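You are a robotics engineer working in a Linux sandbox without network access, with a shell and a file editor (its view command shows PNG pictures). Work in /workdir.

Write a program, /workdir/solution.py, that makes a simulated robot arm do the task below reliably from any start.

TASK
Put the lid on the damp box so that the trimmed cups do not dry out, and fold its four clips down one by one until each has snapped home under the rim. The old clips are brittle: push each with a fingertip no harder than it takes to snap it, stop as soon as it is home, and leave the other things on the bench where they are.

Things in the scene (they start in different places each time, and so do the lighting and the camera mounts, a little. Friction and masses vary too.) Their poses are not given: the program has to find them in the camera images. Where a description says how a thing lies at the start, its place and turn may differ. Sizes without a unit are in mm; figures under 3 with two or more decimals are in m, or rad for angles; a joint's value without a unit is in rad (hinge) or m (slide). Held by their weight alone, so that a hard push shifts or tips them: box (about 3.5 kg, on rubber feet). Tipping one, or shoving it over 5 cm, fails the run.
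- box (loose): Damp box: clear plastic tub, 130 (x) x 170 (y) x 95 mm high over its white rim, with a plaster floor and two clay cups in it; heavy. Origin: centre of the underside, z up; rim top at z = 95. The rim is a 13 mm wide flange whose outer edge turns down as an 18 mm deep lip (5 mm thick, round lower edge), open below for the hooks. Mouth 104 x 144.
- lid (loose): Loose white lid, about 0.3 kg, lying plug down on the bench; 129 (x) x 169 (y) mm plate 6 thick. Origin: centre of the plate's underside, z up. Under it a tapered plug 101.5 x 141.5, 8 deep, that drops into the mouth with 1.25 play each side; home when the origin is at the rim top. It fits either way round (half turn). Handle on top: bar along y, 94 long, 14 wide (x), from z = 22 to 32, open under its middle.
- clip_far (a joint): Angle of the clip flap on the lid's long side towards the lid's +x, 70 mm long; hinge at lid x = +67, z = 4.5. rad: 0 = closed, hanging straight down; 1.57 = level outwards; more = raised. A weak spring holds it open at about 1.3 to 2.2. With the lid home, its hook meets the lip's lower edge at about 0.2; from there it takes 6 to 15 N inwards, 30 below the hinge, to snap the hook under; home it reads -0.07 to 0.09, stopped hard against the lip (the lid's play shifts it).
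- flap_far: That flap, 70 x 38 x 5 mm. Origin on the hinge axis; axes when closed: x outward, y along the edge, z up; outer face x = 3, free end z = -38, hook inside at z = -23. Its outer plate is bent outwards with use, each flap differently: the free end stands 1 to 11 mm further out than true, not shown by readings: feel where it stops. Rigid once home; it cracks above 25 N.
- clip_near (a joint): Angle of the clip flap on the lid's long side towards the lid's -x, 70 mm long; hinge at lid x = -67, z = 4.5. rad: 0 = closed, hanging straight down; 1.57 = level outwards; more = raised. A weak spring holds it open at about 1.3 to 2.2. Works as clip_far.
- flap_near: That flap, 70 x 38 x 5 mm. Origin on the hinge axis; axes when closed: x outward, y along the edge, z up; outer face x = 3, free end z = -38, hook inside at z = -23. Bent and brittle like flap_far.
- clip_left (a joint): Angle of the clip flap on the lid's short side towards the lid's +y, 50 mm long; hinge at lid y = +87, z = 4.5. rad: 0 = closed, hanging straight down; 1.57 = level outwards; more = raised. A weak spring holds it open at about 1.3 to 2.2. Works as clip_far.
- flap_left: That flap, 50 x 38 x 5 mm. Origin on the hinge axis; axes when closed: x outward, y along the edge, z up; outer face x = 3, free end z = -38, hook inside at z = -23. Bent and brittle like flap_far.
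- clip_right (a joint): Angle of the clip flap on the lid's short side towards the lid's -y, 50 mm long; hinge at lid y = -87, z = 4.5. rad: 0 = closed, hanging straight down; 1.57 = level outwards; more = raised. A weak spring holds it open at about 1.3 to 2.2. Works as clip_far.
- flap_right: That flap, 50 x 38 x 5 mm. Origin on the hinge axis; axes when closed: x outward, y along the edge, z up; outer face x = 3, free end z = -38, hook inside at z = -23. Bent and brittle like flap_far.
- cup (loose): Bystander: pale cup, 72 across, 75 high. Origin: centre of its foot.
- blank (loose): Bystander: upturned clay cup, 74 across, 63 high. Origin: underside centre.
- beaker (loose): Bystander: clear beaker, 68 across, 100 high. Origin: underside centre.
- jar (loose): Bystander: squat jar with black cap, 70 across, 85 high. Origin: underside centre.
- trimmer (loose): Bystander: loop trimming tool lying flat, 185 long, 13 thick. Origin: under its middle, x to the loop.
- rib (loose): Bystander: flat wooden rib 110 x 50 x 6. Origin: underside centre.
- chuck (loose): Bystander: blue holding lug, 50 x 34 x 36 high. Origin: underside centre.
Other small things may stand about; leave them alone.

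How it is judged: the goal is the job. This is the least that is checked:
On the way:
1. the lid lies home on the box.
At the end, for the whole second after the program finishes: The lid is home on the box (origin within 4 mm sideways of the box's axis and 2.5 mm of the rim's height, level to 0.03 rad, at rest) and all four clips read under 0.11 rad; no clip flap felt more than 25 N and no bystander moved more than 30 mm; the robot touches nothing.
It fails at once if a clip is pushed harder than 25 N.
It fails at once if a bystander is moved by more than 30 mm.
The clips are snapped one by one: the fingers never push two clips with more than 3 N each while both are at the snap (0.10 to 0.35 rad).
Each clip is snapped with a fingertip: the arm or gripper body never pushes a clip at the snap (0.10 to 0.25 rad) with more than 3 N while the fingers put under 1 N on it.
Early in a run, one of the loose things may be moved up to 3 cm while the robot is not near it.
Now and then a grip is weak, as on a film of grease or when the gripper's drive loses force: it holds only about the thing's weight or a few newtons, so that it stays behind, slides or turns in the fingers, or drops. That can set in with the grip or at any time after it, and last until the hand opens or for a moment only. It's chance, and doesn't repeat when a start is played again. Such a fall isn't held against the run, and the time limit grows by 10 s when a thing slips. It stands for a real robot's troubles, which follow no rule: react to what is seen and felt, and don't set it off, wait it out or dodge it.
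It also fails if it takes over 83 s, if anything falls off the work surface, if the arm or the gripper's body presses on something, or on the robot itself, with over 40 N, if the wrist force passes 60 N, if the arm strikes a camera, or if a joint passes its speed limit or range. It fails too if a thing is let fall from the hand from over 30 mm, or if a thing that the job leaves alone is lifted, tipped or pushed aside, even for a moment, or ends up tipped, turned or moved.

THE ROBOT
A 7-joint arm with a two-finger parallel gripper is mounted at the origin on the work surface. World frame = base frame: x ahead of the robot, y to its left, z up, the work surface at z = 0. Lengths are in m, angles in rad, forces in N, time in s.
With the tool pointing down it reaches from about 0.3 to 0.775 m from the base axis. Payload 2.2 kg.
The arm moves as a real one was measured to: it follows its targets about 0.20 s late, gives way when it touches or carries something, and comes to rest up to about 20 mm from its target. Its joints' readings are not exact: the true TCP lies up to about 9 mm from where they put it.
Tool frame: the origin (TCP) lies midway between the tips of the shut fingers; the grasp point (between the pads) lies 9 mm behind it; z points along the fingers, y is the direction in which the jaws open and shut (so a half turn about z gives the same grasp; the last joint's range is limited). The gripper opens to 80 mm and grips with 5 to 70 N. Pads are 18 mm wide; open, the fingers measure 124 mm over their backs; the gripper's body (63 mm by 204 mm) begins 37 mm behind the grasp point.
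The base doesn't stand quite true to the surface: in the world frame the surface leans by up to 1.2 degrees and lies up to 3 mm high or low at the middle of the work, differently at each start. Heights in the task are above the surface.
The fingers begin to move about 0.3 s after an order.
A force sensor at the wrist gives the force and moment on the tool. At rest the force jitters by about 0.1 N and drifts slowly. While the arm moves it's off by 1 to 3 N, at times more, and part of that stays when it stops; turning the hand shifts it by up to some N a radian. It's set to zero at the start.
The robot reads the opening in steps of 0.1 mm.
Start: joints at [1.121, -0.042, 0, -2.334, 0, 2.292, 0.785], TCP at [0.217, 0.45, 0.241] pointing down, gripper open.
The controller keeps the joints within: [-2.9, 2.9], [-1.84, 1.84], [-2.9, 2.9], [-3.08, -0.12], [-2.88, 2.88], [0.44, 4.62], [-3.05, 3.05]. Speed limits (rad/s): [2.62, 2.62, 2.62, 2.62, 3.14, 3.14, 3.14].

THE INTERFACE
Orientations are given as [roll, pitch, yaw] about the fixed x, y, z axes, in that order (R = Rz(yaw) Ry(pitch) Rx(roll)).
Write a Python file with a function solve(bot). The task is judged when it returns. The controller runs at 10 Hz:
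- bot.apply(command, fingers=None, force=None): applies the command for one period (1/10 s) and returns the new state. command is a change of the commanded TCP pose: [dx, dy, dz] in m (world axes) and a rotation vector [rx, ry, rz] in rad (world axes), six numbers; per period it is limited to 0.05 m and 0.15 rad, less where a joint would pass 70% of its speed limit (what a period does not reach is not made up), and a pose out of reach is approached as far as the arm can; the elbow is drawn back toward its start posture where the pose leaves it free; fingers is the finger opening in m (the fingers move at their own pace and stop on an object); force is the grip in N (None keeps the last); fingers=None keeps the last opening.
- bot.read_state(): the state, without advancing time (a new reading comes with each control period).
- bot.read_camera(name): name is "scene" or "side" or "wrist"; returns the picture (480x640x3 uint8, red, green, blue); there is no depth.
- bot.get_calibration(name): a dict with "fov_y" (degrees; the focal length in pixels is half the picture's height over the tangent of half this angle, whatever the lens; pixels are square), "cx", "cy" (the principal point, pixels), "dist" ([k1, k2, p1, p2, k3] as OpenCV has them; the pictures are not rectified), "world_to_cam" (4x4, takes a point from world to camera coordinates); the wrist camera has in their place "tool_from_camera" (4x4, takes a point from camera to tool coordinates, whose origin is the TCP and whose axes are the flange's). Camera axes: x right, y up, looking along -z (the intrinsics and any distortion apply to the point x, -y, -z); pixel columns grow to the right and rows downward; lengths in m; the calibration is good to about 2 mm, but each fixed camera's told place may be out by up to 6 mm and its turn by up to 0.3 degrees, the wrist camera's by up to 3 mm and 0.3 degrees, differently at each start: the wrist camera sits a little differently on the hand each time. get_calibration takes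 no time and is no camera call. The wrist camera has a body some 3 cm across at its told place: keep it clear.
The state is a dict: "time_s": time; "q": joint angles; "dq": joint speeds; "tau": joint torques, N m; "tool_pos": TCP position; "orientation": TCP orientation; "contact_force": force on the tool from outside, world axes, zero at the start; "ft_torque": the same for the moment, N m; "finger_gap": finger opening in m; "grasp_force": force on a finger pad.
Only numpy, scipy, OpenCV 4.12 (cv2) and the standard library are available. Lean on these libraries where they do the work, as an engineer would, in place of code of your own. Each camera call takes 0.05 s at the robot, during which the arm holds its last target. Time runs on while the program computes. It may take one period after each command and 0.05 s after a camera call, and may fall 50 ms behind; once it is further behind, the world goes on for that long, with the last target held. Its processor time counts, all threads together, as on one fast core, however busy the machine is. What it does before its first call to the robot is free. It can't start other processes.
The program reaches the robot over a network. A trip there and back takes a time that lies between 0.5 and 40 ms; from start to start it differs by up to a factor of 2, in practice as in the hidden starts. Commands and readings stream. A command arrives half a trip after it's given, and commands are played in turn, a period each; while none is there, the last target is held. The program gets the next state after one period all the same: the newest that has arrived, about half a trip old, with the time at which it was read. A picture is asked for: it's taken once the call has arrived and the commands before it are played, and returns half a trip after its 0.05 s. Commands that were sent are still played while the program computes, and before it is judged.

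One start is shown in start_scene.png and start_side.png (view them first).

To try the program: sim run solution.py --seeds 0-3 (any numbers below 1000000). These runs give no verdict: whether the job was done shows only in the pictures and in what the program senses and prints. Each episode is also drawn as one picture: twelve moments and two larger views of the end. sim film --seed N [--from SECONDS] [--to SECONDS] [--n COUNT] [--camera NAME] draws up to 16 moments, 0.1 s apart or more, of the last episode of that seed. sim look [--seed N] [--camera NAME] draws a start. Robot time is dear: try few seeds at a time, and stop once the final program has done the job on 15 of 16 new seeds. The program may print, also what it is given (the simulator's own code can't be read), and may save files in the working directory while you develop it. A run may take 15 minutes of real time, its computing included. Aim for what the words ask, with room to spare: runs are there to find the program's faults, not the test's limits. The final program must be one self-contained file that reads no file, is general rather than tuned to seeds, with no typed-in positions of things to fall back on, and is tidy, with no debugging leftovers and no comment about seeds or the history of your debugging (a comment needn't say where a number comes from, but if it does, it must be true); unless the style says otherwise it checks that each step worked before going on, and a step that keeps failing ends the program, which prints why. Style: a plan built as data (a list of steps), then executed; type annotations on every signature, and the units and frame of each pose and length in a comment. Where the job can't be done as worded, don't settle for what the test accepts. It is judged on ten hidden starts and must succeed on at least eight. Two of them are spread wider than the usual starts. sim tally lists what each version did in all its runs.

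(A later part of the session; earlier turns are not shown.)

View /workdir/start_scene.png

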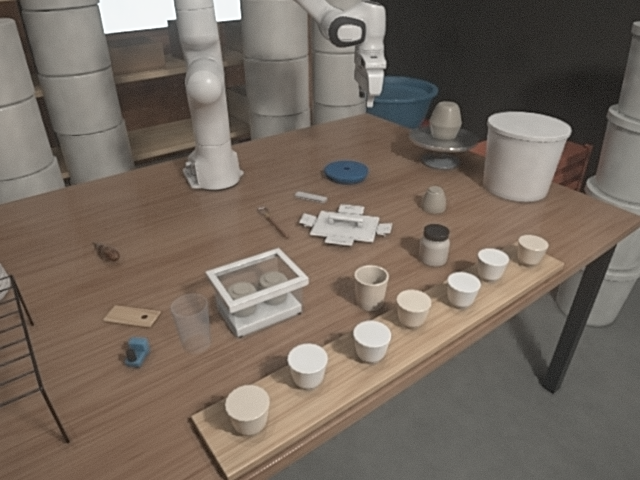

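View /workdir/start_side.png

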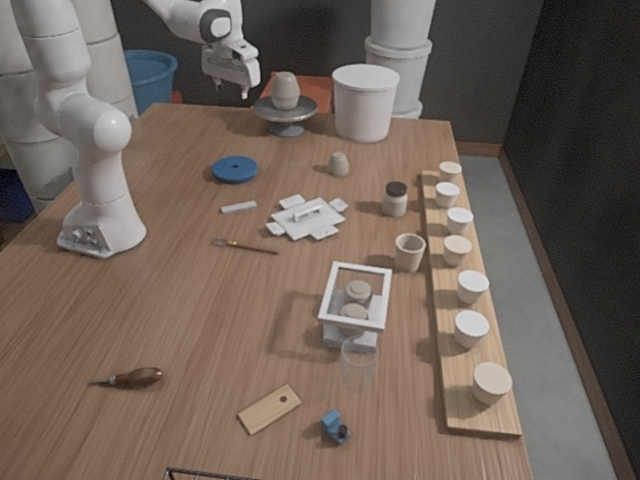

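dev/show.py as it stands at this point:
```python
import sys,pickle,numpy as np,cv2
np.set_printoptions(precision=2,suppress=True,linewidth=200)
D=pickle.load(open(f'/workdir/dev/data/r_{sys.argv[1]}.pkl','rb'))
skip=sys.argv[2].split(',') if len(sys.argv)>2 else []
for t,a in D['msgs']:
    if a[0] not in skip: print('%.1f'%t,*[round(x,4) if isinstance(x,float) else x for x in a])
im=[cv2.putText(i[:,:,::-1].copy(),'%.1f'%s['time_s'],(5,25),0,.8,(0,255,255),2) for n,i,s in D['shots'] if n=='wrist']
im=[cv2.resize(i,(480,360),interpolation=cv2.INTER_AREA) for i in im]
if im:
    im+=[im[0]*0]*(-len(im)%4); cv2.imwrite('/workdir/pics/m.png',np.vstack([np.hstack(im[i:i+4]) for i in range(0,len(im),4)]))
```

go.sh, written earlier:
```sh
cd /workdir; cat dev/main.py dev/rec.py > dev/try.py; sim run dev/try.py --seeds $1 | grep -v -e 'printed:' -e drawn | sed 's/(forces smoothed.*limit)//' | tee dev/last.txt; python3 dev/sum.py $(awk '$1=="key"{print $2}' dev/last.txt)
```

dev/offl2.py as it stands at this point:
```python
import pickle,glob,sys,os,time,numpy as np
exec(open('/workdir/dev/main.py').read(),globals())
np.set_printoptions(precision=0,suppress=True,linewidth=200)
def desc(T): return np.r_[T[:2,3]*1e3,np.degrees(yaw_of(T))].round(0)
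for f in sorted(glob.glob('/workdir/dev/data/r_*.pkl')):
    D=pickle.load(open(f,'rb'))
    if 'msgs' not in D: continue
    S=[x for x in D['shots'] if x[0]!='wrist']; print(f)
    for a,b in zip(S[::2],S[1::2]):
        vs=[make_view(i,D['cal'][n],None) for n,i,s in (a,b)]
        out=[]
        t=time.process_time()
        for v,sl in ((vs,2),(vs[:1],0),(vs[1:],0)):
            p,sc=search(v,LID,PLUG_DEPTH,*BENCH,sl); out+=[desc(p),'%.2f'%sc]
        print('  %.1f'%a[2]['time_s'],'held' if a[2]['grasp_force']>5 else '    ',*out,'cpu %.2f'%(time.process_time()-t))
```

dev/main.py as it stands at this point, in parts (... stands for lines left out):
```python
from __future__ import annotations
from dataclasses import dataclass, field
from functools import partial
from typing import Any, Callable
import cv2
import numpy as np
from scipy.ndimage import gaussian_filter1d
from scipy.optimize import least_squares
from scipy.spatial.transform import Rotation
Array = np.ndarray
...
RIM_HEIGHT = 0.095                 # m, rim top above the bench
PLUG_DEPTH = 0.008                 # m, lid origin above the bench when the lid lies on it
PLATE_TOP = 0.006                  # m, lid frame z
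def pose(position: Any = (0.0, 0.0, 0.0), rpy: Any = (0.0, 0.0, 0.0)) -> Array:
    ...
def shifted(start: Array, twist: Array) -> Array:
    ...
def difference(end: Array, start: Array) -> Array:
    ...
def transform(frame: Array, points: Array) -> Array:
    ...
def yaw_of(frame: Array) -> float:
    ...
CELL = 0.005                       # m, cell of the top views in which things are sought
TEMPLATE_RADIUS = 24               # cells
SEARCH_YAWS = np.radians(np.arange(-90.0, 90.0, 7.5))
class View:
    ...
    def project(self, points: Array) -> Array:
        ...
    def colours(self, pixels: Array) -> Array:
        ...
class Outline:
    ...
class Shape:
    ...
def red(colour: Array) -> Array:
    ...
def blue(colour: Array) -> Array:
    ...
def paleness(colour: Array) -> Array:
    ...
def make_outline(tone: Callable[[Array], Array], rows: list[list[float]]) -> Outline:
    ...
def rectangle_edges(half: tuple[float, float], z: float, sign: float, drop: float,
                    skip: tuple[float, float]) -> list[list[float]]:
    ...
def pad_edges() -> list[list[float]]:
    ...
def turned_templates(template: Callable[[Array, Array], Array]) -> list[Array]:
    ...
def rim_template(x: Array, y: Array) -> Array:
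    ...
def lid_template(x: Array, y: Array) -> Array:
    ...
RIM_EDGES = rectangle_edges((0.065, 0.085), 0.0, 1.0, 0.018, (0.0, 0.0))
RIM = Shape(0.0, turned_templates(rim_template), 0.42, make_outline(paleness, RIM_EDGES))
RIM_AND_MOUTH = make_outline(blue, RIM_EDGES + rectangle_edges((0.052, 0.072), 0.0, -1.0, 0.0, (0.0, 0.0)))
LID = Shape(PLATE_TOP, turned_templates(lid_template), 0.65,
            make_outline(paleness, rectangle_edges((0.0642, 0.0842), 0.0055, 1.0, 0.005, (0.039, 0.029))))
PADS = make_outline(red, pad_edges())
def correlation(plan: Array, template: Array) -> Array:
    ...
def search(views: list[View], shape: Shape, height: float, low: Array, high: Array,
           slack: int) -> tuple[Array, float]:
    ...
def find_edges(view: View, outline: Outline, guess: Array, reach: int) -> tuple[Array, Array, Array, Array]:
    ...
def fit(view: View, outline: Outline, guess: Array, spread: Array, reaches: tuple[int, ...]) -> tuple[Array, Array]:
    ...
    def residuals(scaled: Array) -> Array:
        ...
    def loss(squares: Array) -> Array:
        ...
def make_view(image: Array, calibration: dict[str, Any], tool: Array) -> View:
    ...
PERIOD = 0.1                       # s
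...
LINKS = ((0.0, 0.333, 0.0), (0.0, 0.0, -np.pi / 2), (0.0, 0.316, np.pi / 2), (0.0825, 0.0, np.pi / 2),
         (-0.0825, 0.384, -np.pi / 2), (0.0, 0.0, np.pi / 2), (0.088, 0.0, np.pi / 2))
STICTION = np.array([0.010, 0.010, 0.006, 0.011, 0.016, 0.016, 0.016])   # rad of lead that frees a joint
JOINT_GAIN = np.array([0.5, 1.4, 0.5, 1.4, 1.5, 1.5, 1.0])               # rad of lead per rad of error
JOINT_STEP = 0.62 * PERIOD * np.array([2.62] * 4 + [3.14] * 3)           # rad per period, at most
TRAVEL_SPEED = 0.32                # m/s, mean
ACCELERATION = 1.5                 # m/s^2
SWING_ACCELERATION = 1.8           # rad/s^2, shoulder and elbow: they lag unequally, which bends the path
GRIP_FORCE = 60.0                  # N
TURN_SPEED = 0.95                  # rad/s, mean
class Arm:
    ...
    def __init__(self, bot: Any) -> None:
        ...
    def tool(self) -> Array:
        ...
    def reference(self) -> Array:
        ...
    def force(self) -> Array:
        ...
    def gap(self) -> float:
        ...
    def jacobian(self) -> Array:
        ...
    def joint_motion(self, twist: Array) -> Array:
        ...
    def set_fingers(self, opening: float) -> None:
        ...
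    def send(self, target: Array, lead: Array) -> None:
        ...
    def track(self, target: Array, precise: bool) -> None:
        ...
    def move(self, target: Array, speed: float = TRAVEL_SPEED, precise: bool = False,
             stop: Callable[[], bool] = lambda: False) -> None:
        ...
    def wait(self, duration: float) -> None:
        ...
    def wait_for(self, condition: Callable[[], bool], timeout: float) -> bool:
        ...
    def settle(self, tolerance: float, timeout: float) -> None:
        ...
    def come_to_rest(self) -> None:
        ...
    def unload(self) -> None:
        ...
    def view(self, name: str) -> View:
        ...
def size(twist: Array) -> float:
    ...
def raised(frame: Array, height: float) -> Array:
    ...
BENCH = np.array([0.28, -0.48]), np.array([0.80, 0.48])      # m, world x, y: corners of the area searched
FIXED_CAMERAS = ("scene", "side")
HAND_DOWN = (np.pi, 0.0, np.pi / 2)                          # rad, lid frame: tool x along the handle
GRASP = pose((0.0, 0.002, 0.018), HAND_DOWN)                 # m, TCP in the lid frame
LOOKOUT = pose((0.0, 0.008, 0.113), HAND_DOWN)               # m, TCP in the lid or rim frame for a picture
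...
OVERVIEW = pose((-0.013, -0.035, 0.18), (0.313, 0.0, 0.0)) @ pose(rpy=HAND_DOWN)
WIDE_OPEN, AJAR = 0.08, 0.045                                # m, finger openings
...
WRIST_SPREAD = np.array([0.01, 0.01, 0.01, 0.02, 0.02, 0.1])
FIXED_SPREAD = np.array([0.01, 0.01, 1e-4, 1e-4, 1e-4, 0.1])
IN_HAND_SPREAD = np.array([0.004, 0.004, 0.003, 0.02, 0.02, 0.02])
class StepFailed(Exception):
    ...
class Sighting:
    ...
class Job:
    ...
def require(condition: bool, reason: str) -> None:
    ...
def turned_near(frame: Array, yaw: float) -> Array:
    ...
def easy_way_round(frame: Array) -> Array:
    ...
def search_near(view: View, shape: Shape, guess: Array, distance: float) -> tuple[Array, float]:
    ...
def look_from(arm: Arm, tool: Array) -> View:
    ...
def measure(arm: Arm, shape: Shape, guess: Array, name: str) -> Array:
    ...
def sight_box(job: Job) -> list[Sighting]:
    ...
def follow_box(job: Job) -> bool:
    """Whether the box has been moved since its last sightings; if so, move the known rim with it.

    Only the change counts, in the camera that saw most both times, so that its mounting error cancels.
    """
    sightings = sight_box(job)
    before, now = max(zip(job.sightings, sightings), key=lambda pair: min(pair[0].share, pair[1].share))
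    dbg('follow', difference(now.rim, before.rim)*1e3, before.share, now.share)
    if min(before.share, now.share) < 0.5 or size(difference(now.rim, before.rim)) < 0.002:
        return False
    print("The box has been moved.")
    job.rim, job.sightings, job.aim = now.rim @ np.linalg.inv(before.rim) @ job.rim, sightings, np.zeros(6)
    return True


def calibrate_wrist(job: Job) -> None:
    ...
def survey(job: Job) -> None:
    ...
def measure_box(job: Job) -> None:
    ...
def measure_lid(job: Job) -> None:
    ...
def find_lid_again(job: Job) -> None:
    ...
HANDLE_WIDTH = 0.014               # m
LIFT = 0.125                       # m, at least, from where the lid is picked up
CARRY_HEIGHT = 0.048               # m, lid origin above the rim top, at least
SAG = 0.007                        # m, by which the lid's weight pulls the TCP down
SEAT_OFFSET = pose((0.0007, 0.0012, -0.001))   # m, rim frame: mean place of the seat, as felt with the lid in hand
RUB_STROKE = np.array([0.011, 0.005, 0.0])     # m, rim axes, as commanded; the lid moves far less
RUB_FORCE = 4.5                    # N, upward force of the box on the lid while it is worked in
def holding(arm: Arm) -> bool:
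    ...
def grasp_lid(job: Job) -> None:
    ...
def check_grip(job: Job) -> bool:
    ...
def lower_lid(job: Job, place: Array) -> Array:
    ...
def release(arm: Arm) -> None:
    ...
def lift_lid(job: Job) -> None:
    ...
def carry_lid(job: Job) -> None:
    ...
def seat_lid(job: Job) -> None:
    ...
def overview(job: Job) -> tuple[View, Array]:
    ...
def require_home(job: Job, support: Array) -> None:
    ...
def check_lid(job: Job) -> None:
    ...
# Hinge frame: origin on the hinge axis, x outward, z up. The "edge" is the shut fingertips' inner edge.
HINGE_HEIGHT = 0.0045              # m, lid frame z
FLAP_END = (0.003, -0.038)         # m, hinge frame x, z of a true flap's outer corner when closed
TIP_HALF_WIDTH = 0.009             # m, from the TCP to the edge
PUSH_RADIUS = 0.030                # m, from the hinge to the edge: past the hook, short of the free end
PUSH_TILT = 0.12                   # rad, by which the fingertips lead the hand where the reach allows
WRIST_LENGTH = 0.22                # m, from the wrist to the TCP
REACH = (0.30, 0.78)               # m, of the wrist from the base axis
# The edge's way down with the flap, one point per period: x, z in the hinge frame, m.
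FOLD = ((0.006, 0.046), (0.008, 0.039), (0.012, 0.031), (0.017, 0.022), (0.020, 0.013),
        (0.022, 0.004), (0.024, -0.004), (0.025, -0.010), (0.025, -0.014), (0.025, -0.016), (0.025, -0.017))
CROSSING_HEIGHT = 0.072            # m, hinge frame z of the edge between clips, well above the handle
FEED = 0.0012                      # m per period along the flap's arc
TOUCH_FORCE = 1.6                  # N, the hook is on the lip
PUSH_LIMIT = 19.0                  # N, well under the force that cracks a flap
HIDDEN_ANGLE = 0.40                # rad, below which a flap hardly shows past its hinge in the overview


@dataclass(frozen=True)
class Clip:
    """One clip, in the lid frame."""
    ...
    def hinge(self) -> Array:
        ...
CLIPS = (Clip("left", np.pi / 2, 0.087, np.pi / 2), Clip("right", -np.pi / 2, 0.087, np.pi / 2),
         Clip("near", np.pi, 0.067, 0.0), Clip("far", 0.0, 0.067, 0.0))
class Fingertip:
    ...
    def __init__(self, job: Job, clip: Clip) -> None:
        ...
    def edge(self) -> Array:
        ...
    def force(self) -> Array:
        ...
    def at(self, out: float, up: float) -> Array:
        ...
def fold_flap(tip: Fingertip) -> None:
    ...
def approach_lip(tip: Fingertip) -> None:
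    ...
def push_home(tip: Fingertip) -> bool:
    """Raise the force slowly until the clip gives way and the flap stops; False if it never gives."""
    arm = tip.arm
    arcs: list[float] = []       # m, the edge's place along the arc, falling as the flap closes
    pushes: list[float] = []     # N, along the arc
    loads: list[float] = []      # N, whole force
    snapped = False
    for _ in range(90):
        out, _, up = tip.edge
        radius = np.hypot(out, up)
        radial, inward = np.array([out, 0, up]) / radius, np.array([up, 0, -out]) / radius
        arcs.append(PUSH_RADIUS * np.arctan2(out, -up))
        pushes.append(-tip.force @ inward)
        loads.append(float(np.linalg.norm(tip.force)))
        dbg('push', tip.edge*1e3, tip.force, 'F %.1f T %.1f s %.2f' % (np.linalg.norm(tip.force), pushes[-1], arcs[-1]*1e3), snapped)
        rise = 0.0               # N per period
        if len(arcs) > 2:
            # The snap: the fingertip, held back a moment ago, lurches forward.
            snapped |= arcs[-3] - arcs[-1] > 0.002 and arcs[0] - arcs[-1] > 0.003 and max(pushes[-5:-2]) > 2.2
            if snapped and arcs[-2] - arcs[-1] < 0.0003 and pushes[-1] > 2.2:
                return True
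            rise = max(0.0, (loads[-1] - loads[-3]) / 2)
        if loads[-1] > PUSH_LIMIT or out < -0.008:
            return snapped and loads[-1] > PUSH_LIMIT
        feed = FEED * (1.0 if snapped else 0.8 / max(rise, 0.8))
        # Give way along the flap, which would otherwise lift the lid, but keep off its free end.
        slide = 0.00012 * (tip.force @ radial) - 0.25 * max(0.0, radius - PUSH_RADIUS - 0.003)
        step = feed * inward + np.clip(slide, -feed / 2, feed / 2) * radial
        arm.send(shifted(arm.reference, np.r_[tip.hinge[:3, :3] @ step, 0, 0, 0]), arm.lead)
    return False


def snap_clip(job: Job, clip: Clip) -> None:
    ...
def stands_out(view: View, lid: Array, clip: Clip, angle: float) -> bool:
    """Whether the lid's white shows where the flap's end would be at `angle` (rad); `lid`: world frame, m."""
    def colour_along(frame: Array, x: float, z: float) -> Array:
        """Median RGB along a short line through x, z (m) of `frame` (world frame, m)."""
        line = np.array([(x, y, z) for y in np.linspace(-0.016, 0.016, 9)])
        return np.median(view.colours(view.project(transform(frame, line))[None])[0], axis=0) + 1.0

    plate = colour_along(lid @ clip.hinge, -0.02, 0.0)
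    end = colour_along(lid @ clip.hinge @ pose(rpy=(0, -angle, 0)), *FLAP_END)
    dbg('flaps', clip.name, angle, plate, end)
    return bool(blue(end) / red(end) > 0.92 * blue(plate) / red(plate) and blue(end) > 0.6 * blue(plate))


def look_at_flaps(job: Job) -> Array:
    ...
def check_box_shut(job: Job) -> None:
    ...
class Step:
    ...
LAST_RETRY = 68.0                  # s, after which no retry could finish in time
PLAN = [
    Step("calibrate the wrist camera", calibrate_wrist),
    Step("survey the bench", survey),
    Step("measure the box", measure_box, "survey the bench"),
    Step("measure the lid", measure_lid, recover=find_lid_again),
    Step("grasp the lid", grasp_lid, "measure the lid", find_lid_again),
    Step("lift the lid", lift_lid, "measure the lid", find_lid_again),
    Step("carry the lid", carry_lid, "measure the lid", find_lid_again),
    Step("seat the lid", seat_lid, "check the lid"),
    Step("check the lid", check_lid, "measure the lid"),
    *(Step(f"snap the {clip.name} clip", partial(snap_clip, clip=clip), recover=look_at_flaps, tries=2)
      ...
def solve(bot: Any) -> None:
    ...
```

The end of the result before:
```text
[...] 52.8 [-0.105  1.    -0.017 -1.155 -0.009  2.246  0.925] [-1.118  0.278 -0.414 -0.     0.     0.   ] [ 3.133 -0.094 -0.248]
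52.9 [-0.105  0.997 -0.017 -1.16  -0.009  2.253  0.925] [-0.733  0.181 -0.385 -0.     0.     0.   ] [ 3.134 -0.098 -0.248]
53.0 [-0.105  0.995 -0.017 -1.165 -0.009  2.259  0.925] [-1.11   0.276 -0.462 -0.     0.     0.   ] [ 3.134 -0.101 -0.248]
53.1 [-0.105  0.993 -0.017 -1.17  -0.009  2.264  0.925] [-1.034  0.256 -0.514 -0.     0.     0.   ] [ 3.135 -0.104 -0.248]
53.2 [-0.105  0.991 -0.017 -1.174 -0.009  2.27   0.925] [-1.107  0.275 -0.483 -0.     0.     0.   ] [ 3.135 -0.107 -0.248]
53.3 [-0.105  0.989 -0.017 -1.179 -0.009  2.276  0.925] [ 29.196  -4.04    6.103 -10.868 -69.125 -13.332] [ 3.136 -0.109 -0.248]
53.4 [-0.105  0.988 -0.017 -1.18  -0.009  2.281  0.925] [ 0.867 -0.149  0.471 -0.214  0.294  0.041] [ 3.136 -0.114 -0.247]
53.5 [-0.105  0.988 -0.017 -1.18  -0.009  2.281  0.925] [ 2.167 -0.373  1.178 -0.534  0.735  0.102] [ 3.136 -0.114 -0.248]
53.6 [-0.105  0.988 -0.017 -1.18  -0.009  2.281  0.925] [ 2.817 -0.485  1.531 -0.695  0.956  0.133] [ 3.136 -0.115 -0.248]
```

```bash
cd /workdir && cat > dev/plotp.py <<'E'
import pickle,glob,numpy as np,cv2
tiles=[]
for f in sorted(glob.glob('dev/data/r_*.pkl')):
    D=pickle.load(open(f,'rb'))
    if 'msgs' not in D: continue
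    runs=[]
    for t,a in D['msgs']:
        if a[0]=='clip': runs.append((a[1],[]))
        if a[0]=='push' and runs and len(a)>3 and isinstance(a[3],str): runs[-1][1].append((float(a[3].split()[-1]),float(a[3].split()[3]),a[4] if len(a)>4 else False))
    for n,P in runs[:4]:
        if len(P)<3: continue
        im=np.full((200,240,3),255,np.uint8)
        for g in range(0,11): cv2.line(im,(10+g*22,0),(10+g*22,200),(225,)*3)
        for g in range(0,21,5): cv2.line(im,(0,195-g*9),(240,195-g*9),(225,)*3)
        pts=[(int(10+(P[0][0]-s)*22),int(195-F*9)) for s,F,_ in P]
        cv2.polylines(im,[np.array(pts)],False,(200,0,0))
        for p,q in zip(pts,P): cv2.circle(im,p,2,(0,0,255) if q[2] else (0,0,0),-1)
        cv2.putText(im,f[-10:-4]+' '+n,(5,14),0,.45,(0,0,0)); tiles.append(im)
tiles+=[tiles[0]*0]*(-len(tiles)%8); cv2.imwrite('pics/p.png',np.vstack([np.hstack(tiles[i:i+8]) for i in range(0,len(tiles),8)]))
E
python3 dev/plotp.py
```

View /workdir/pics/p.png

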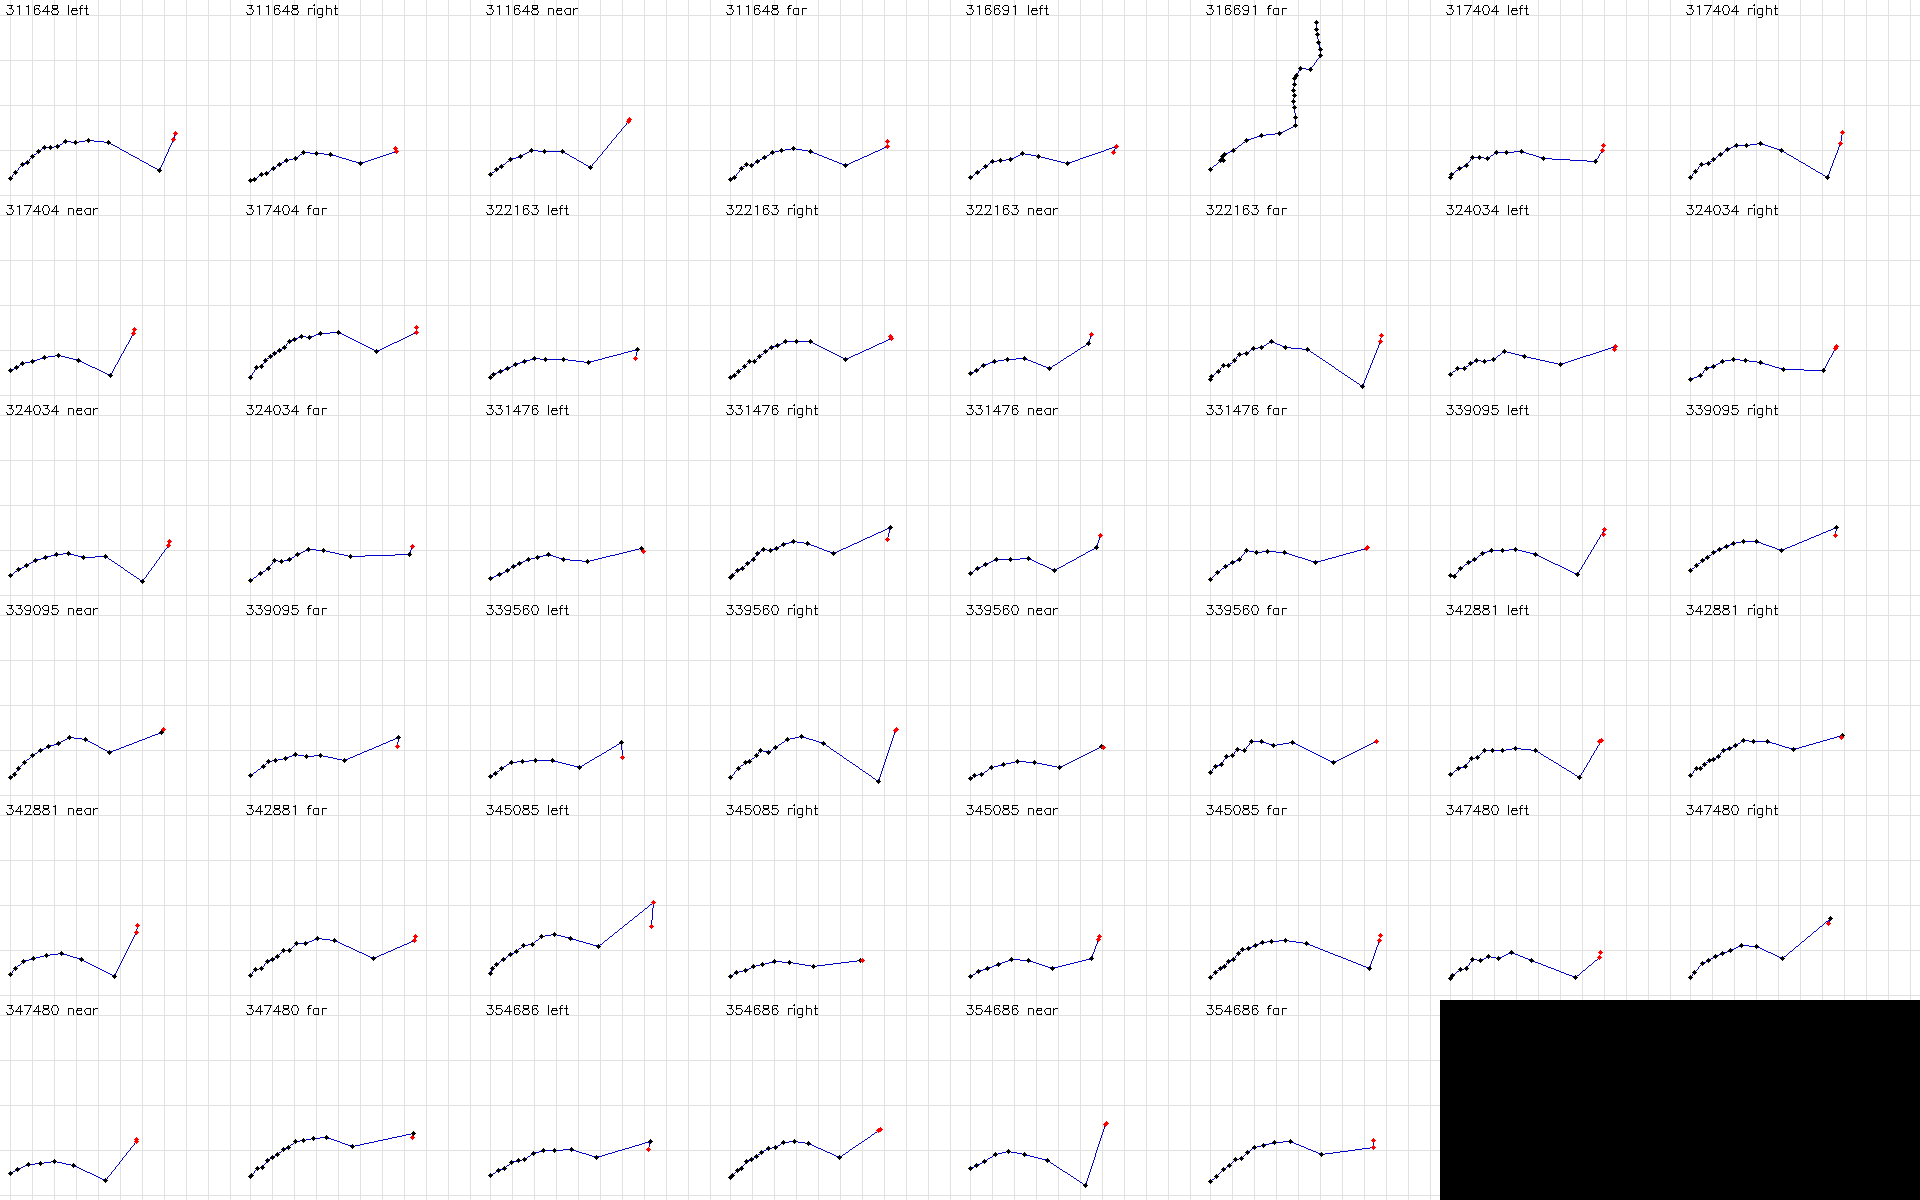

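```bash
cd /workdir && python3 - <<'E'
s=open('dev/main.py').read()
def rep(a,b):
    global s
    assert s.count(a)==1,(a,s.count(a)); s=s.replace(a,b)
rep("REACH = (0.30, 0.78) ","REACH = (0.32, 0.79) ")
rep('''        if len(arcs) > 2:
            # The snap: the fingertip, held back a moment ago, lurches forward.
            snapped |= arcs[-3] - arcs[-1] > 0.002 and arcs[0] - arcs[-1] > 0.003 and max(pushes[-5:-2]) > 2.2
''','''        if len(arcs) > 3 and arcs[0] - arcs[-1] > HOOK_TRAVEL:
            # The snap shows as a lurch of the fingertip or, where the arm is stiff, as a hard stop.
            snapped |= arcs[-3] - arcs[-1] > 0.002 and max(pushes[-5:-2]) > 2.2
            snapped |= arcs[-4] - arcs[-1] < 0.0002 and pushes[-1] - pushes[-4] > 1.8
''')
rep('''                return True
            rise = max(0.0, (loads[-1] - loads[-3]) / 2)
''','''                return True
''')
rep('''        rise = 0.0               # N per period
''','')
rep('''        feed = FEED * (1.0''','''        rise = (loads[-1] - loads[-3:][0]) / 2   # N per period
        feed = FEED * (1.0''')
rep('''PUSH_LIMIT = 19.0 ''','''HOOK_TRAVEL = 0.003                # m along the arc, at least, from there until the clip is home
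PUSH_LIMIT = 19.0 ''')
rep("return bool(blue(end) / red(end) > 0.92 * blue(plate) / red(plate) and blue(end) > 0.6 * blue(plate))",
"shade = end / plate\n    return bool(abs(blue(shade) / red(shade) - 1) < 0.08 and blue(shade) > 0.3)")
open('dev/main.py','w').write(s)
E
bash dev/go.sh 18,19
```

View /workdir/pics/m.png

```text
seed 18: ran (60.47 s, 1.72 s of it while the program computed)
  peaks : {'wrist_N': 11.66, 'joint_speed': 0.5}
    The box has been moved.
    Done after 59.1 s: the lid is home and all four clips snapped.
    key 316691 t 59.0667
seed 19: ran (57.67 s, 1.74 s of it while the program computed)
  peaks : {'wrist_N': 10.3, 'joint_speed': 0.52}
    The box has been moved.
    Done after 56.4 s: the lid is home and all four clips snapped.
    key 321145 t 56.2833
2 run
== 316691 rim [array([700.9, -73.2, 105.4,  -0.6,  -1.4, -14.2])]
  rub n 1 first [ 0.8  1.4 -1.2] last [ 0.8  1.4 -1.2]
  3.7 follow [16.6 -1.2  0.   0.  -0.  -9.7] 0.8572727272727272 0.8510606060606061
  22.7 lid on rim [-0.8 -2.5 -2.1  7.6  1.5 -0.5] [1. 1. 1. 1.]
  left  foldx 25 touch [ 17.4  -2.  -23.6] stop [ 12.1  -2.2 -27.2] travel 6.4 peak 5.0 end 5.4 minFz 1.6 n 11 jump 3.2
  right foldx 25 touch [ 12.7  -0.9 -27.2] stop [  5.8  -0.6 -30.5] travel 7.4 peak 7.0 end 8.4 minFz 0.4 n 16 jump 3.8
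  near  foldx 28 touch [ 15.7   0.  -26.3] stop [ 10.4  -0.  -29.4] travel 6.0 peak 4.0 end 7.7 minFz 0.8 n 9 jump 2.9
  [left 0.49 0.68]  [right 0.40 0.67]  [near 0.42 0.67]  [far 0.40 0.68]  59.1 lid on rim [-0.8 -2.6 -2.4  4.7  0.6 -1.3] [1. 1. 1. 1.]
  far   foldx 26 touch [  8.6  -0.7 -28.5] stop [  3.6  -0.5 -29.9] travel 5.1 peak 9.6 end 11.4 minFz 0.5 n 18 jump 1.9
== 321145 rim [array([ 511. , -241.2,   96.4,    0.1,   -0.5,  -14.9])]
  rub n 1 first [ 0.7  1.1 -1.2] last [ 0.7  1.1 -1.2]
  4.2 follow [-28.1   0.5  -0.   -0.   -0.    0.1] 0.9283333333333333 0.9633333333333334
  22.1 lid on rim [-3.  -1.5 -1.6  0.1  2.1  0.9] [1. 1. 1. 1.]
  left  foldx 25 touch [ 15.8   0.8 -25. ] stop [  9.8   0.5 -28.2] travel 6.9 peak 5.7 end 5.9 minFz 1.2 n 13 jump 3.7
  right foldx 24 touch [ 11.8   0.5 -27.2] stop [  5.1   0.9 -30.2] travel 7.2 peak 7.0 end 6.6 minFz 0.7 n 15 jump 3.4
  near  foldx 26 touch [ 11.9  -0.3 -27.7] stop [  5.2  -0.2 -30.4] travel 7.1 peak 5.9 end 9.8 minFz 1.6 n 12 jump 3.3
  [left 0.41 0.64]  [right 0.40 0.63]  [near 0.40 0.74]  [far 0.40 0.64]  56.3 lid on rim [-3.1 -1.7 -1.7 -1.4  0.7  0.5] [1. 1. 1. 1.]
  far   foldx 23 touch [ 16.2  -0.7 -29.8] stop [  9.1  -0.5 -32.8] travel 6.8 peak 4.9 end 5.7 minFz -0.3 n 13 jump 3.3
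```

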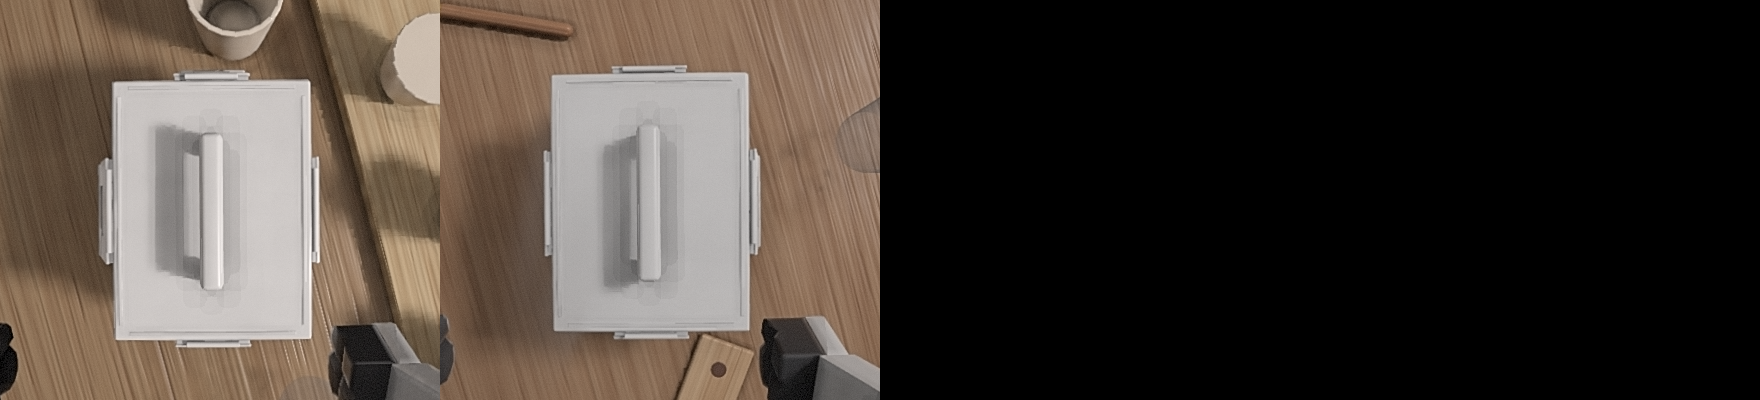

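```bash
cd /workdir && python3 dev/show.py 316691 sight,seat,near,fold | awk '$1>47' | cut -c1-120; sim film --seed 18 --from 53 --to 60.4 --n 4 --camera side; ls -t pics | head -3
```

```text
49.4 settle 7 [-3.42 -0.21 -3.97  5.65  8.5   2.2 ]
50.9 settle 4 [ 1.29 -2.02  3.23 -8.79 -7.08  3.02]
53.0 push [  8.56  -0.67 -28.48] [1.92 0.56 0.54] F 2.1 T 2.0 s 8.76 False
53.1 push [  8.26  -0.64 -28.62] [2.52 0.73 1.09] F 2.8 T 2.7 s 8.43 False
53.2 push [  8.17  -0.64 -28.66] [2.78 0.59 0.95] F 3.0 T 2.9 s 8.33 False
53.3 push [  8.18  -0.63 -28.65] [2.69 0.51 1.03] F 2.9 T 2.9 s 8.34 False
53.4 push [  8.13  -0.63 -28.71] [2.79 0.76 1.38] F 3.2 T 3.1 s 8.27 False
53.5 push [  7.98  -0.64 -28.92] [2.83 0.45 2.3 ] F 3.7 T 3.3 s 8.08 False
53.6 push [  7.82  -0.63 -29.05] [3.24 0.42 2.82] F 4.3 T 3.9 s 7.89 False
53.7 push [  7.35  -0.62 -29.06] [4.66 0.51 1.91] F 5.1 T 5.0 s 7.44 False
53.8 push [  6.89  -0.63 -29.18] [5.76 0.54 1.73] F 6.0 T 6.0 s 6.95 False
53.9 push [  6.64  -0.62 -29.25] [5.99 0.62 1.84] F 6.3 T 6.2 s 6.69 False
54.0 push [  6.32  -0.59 -29.32] [6.36 0.68 1.9 ] F 6.7 T 6.6 s 6.37 False
54.1 push [  5.93  -0.6  -29.42] [6.33 0.82 1.73] F 6.6 T 6.5 s 5.97 False
54.2 push [  5.36  -0.55 -29.56] [6.58 0.94 1.48] F 6.8 T 6.7 s 5.38 False
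54.3 push [  4.3   -0.56 -29.78] [5.25 1.15 1.86] F 5.7 T 5.5 s 4.30 False
54.4 push [  3.46  -0.57 -29.96] [8.63 1.11 1.63] F 8.9 T 8.8 s 3.45 False
54.5 push [  3.52  -0.56 -29.95] [9.4  1.41 1.49] F 9.6 T 9.5 s 3.51 False
54.6 push [  3.59  -0.51 -29.9 ] [10.36  1.34  0.93] F 10.5 T 10.4 s 3.59 False
54.7 push [  3.64  -0.51 -29.86] [11.32  1.41  0.98] F 11.4 T 11.4 s 3.64 False
59.1 flaps left 0.4939 [204.32 199.68 196.81] [129.11 107.86  84.25]
59.1 flaps right 0.4 [204.35 199.35 197.35] [144.96 119.06  94.06]
59.1 flaps near 0.4152 [201.74 196.74 194.73] [82.46 67.28 53.43]
59.1 flaps far 0.4 [206.6  201.6  199.52] [132.91 108.91  86.91]
59.1 lid on rim [-0.8  -2.61 -2.44  4.71  0.57 -1.29] [1. 1. 1. 1.]
picture: /workdir/pics/part_7_18.png
part_7_18.png
m.png
film_37_19.png
```

View /workdir/pics/part_7_18.png

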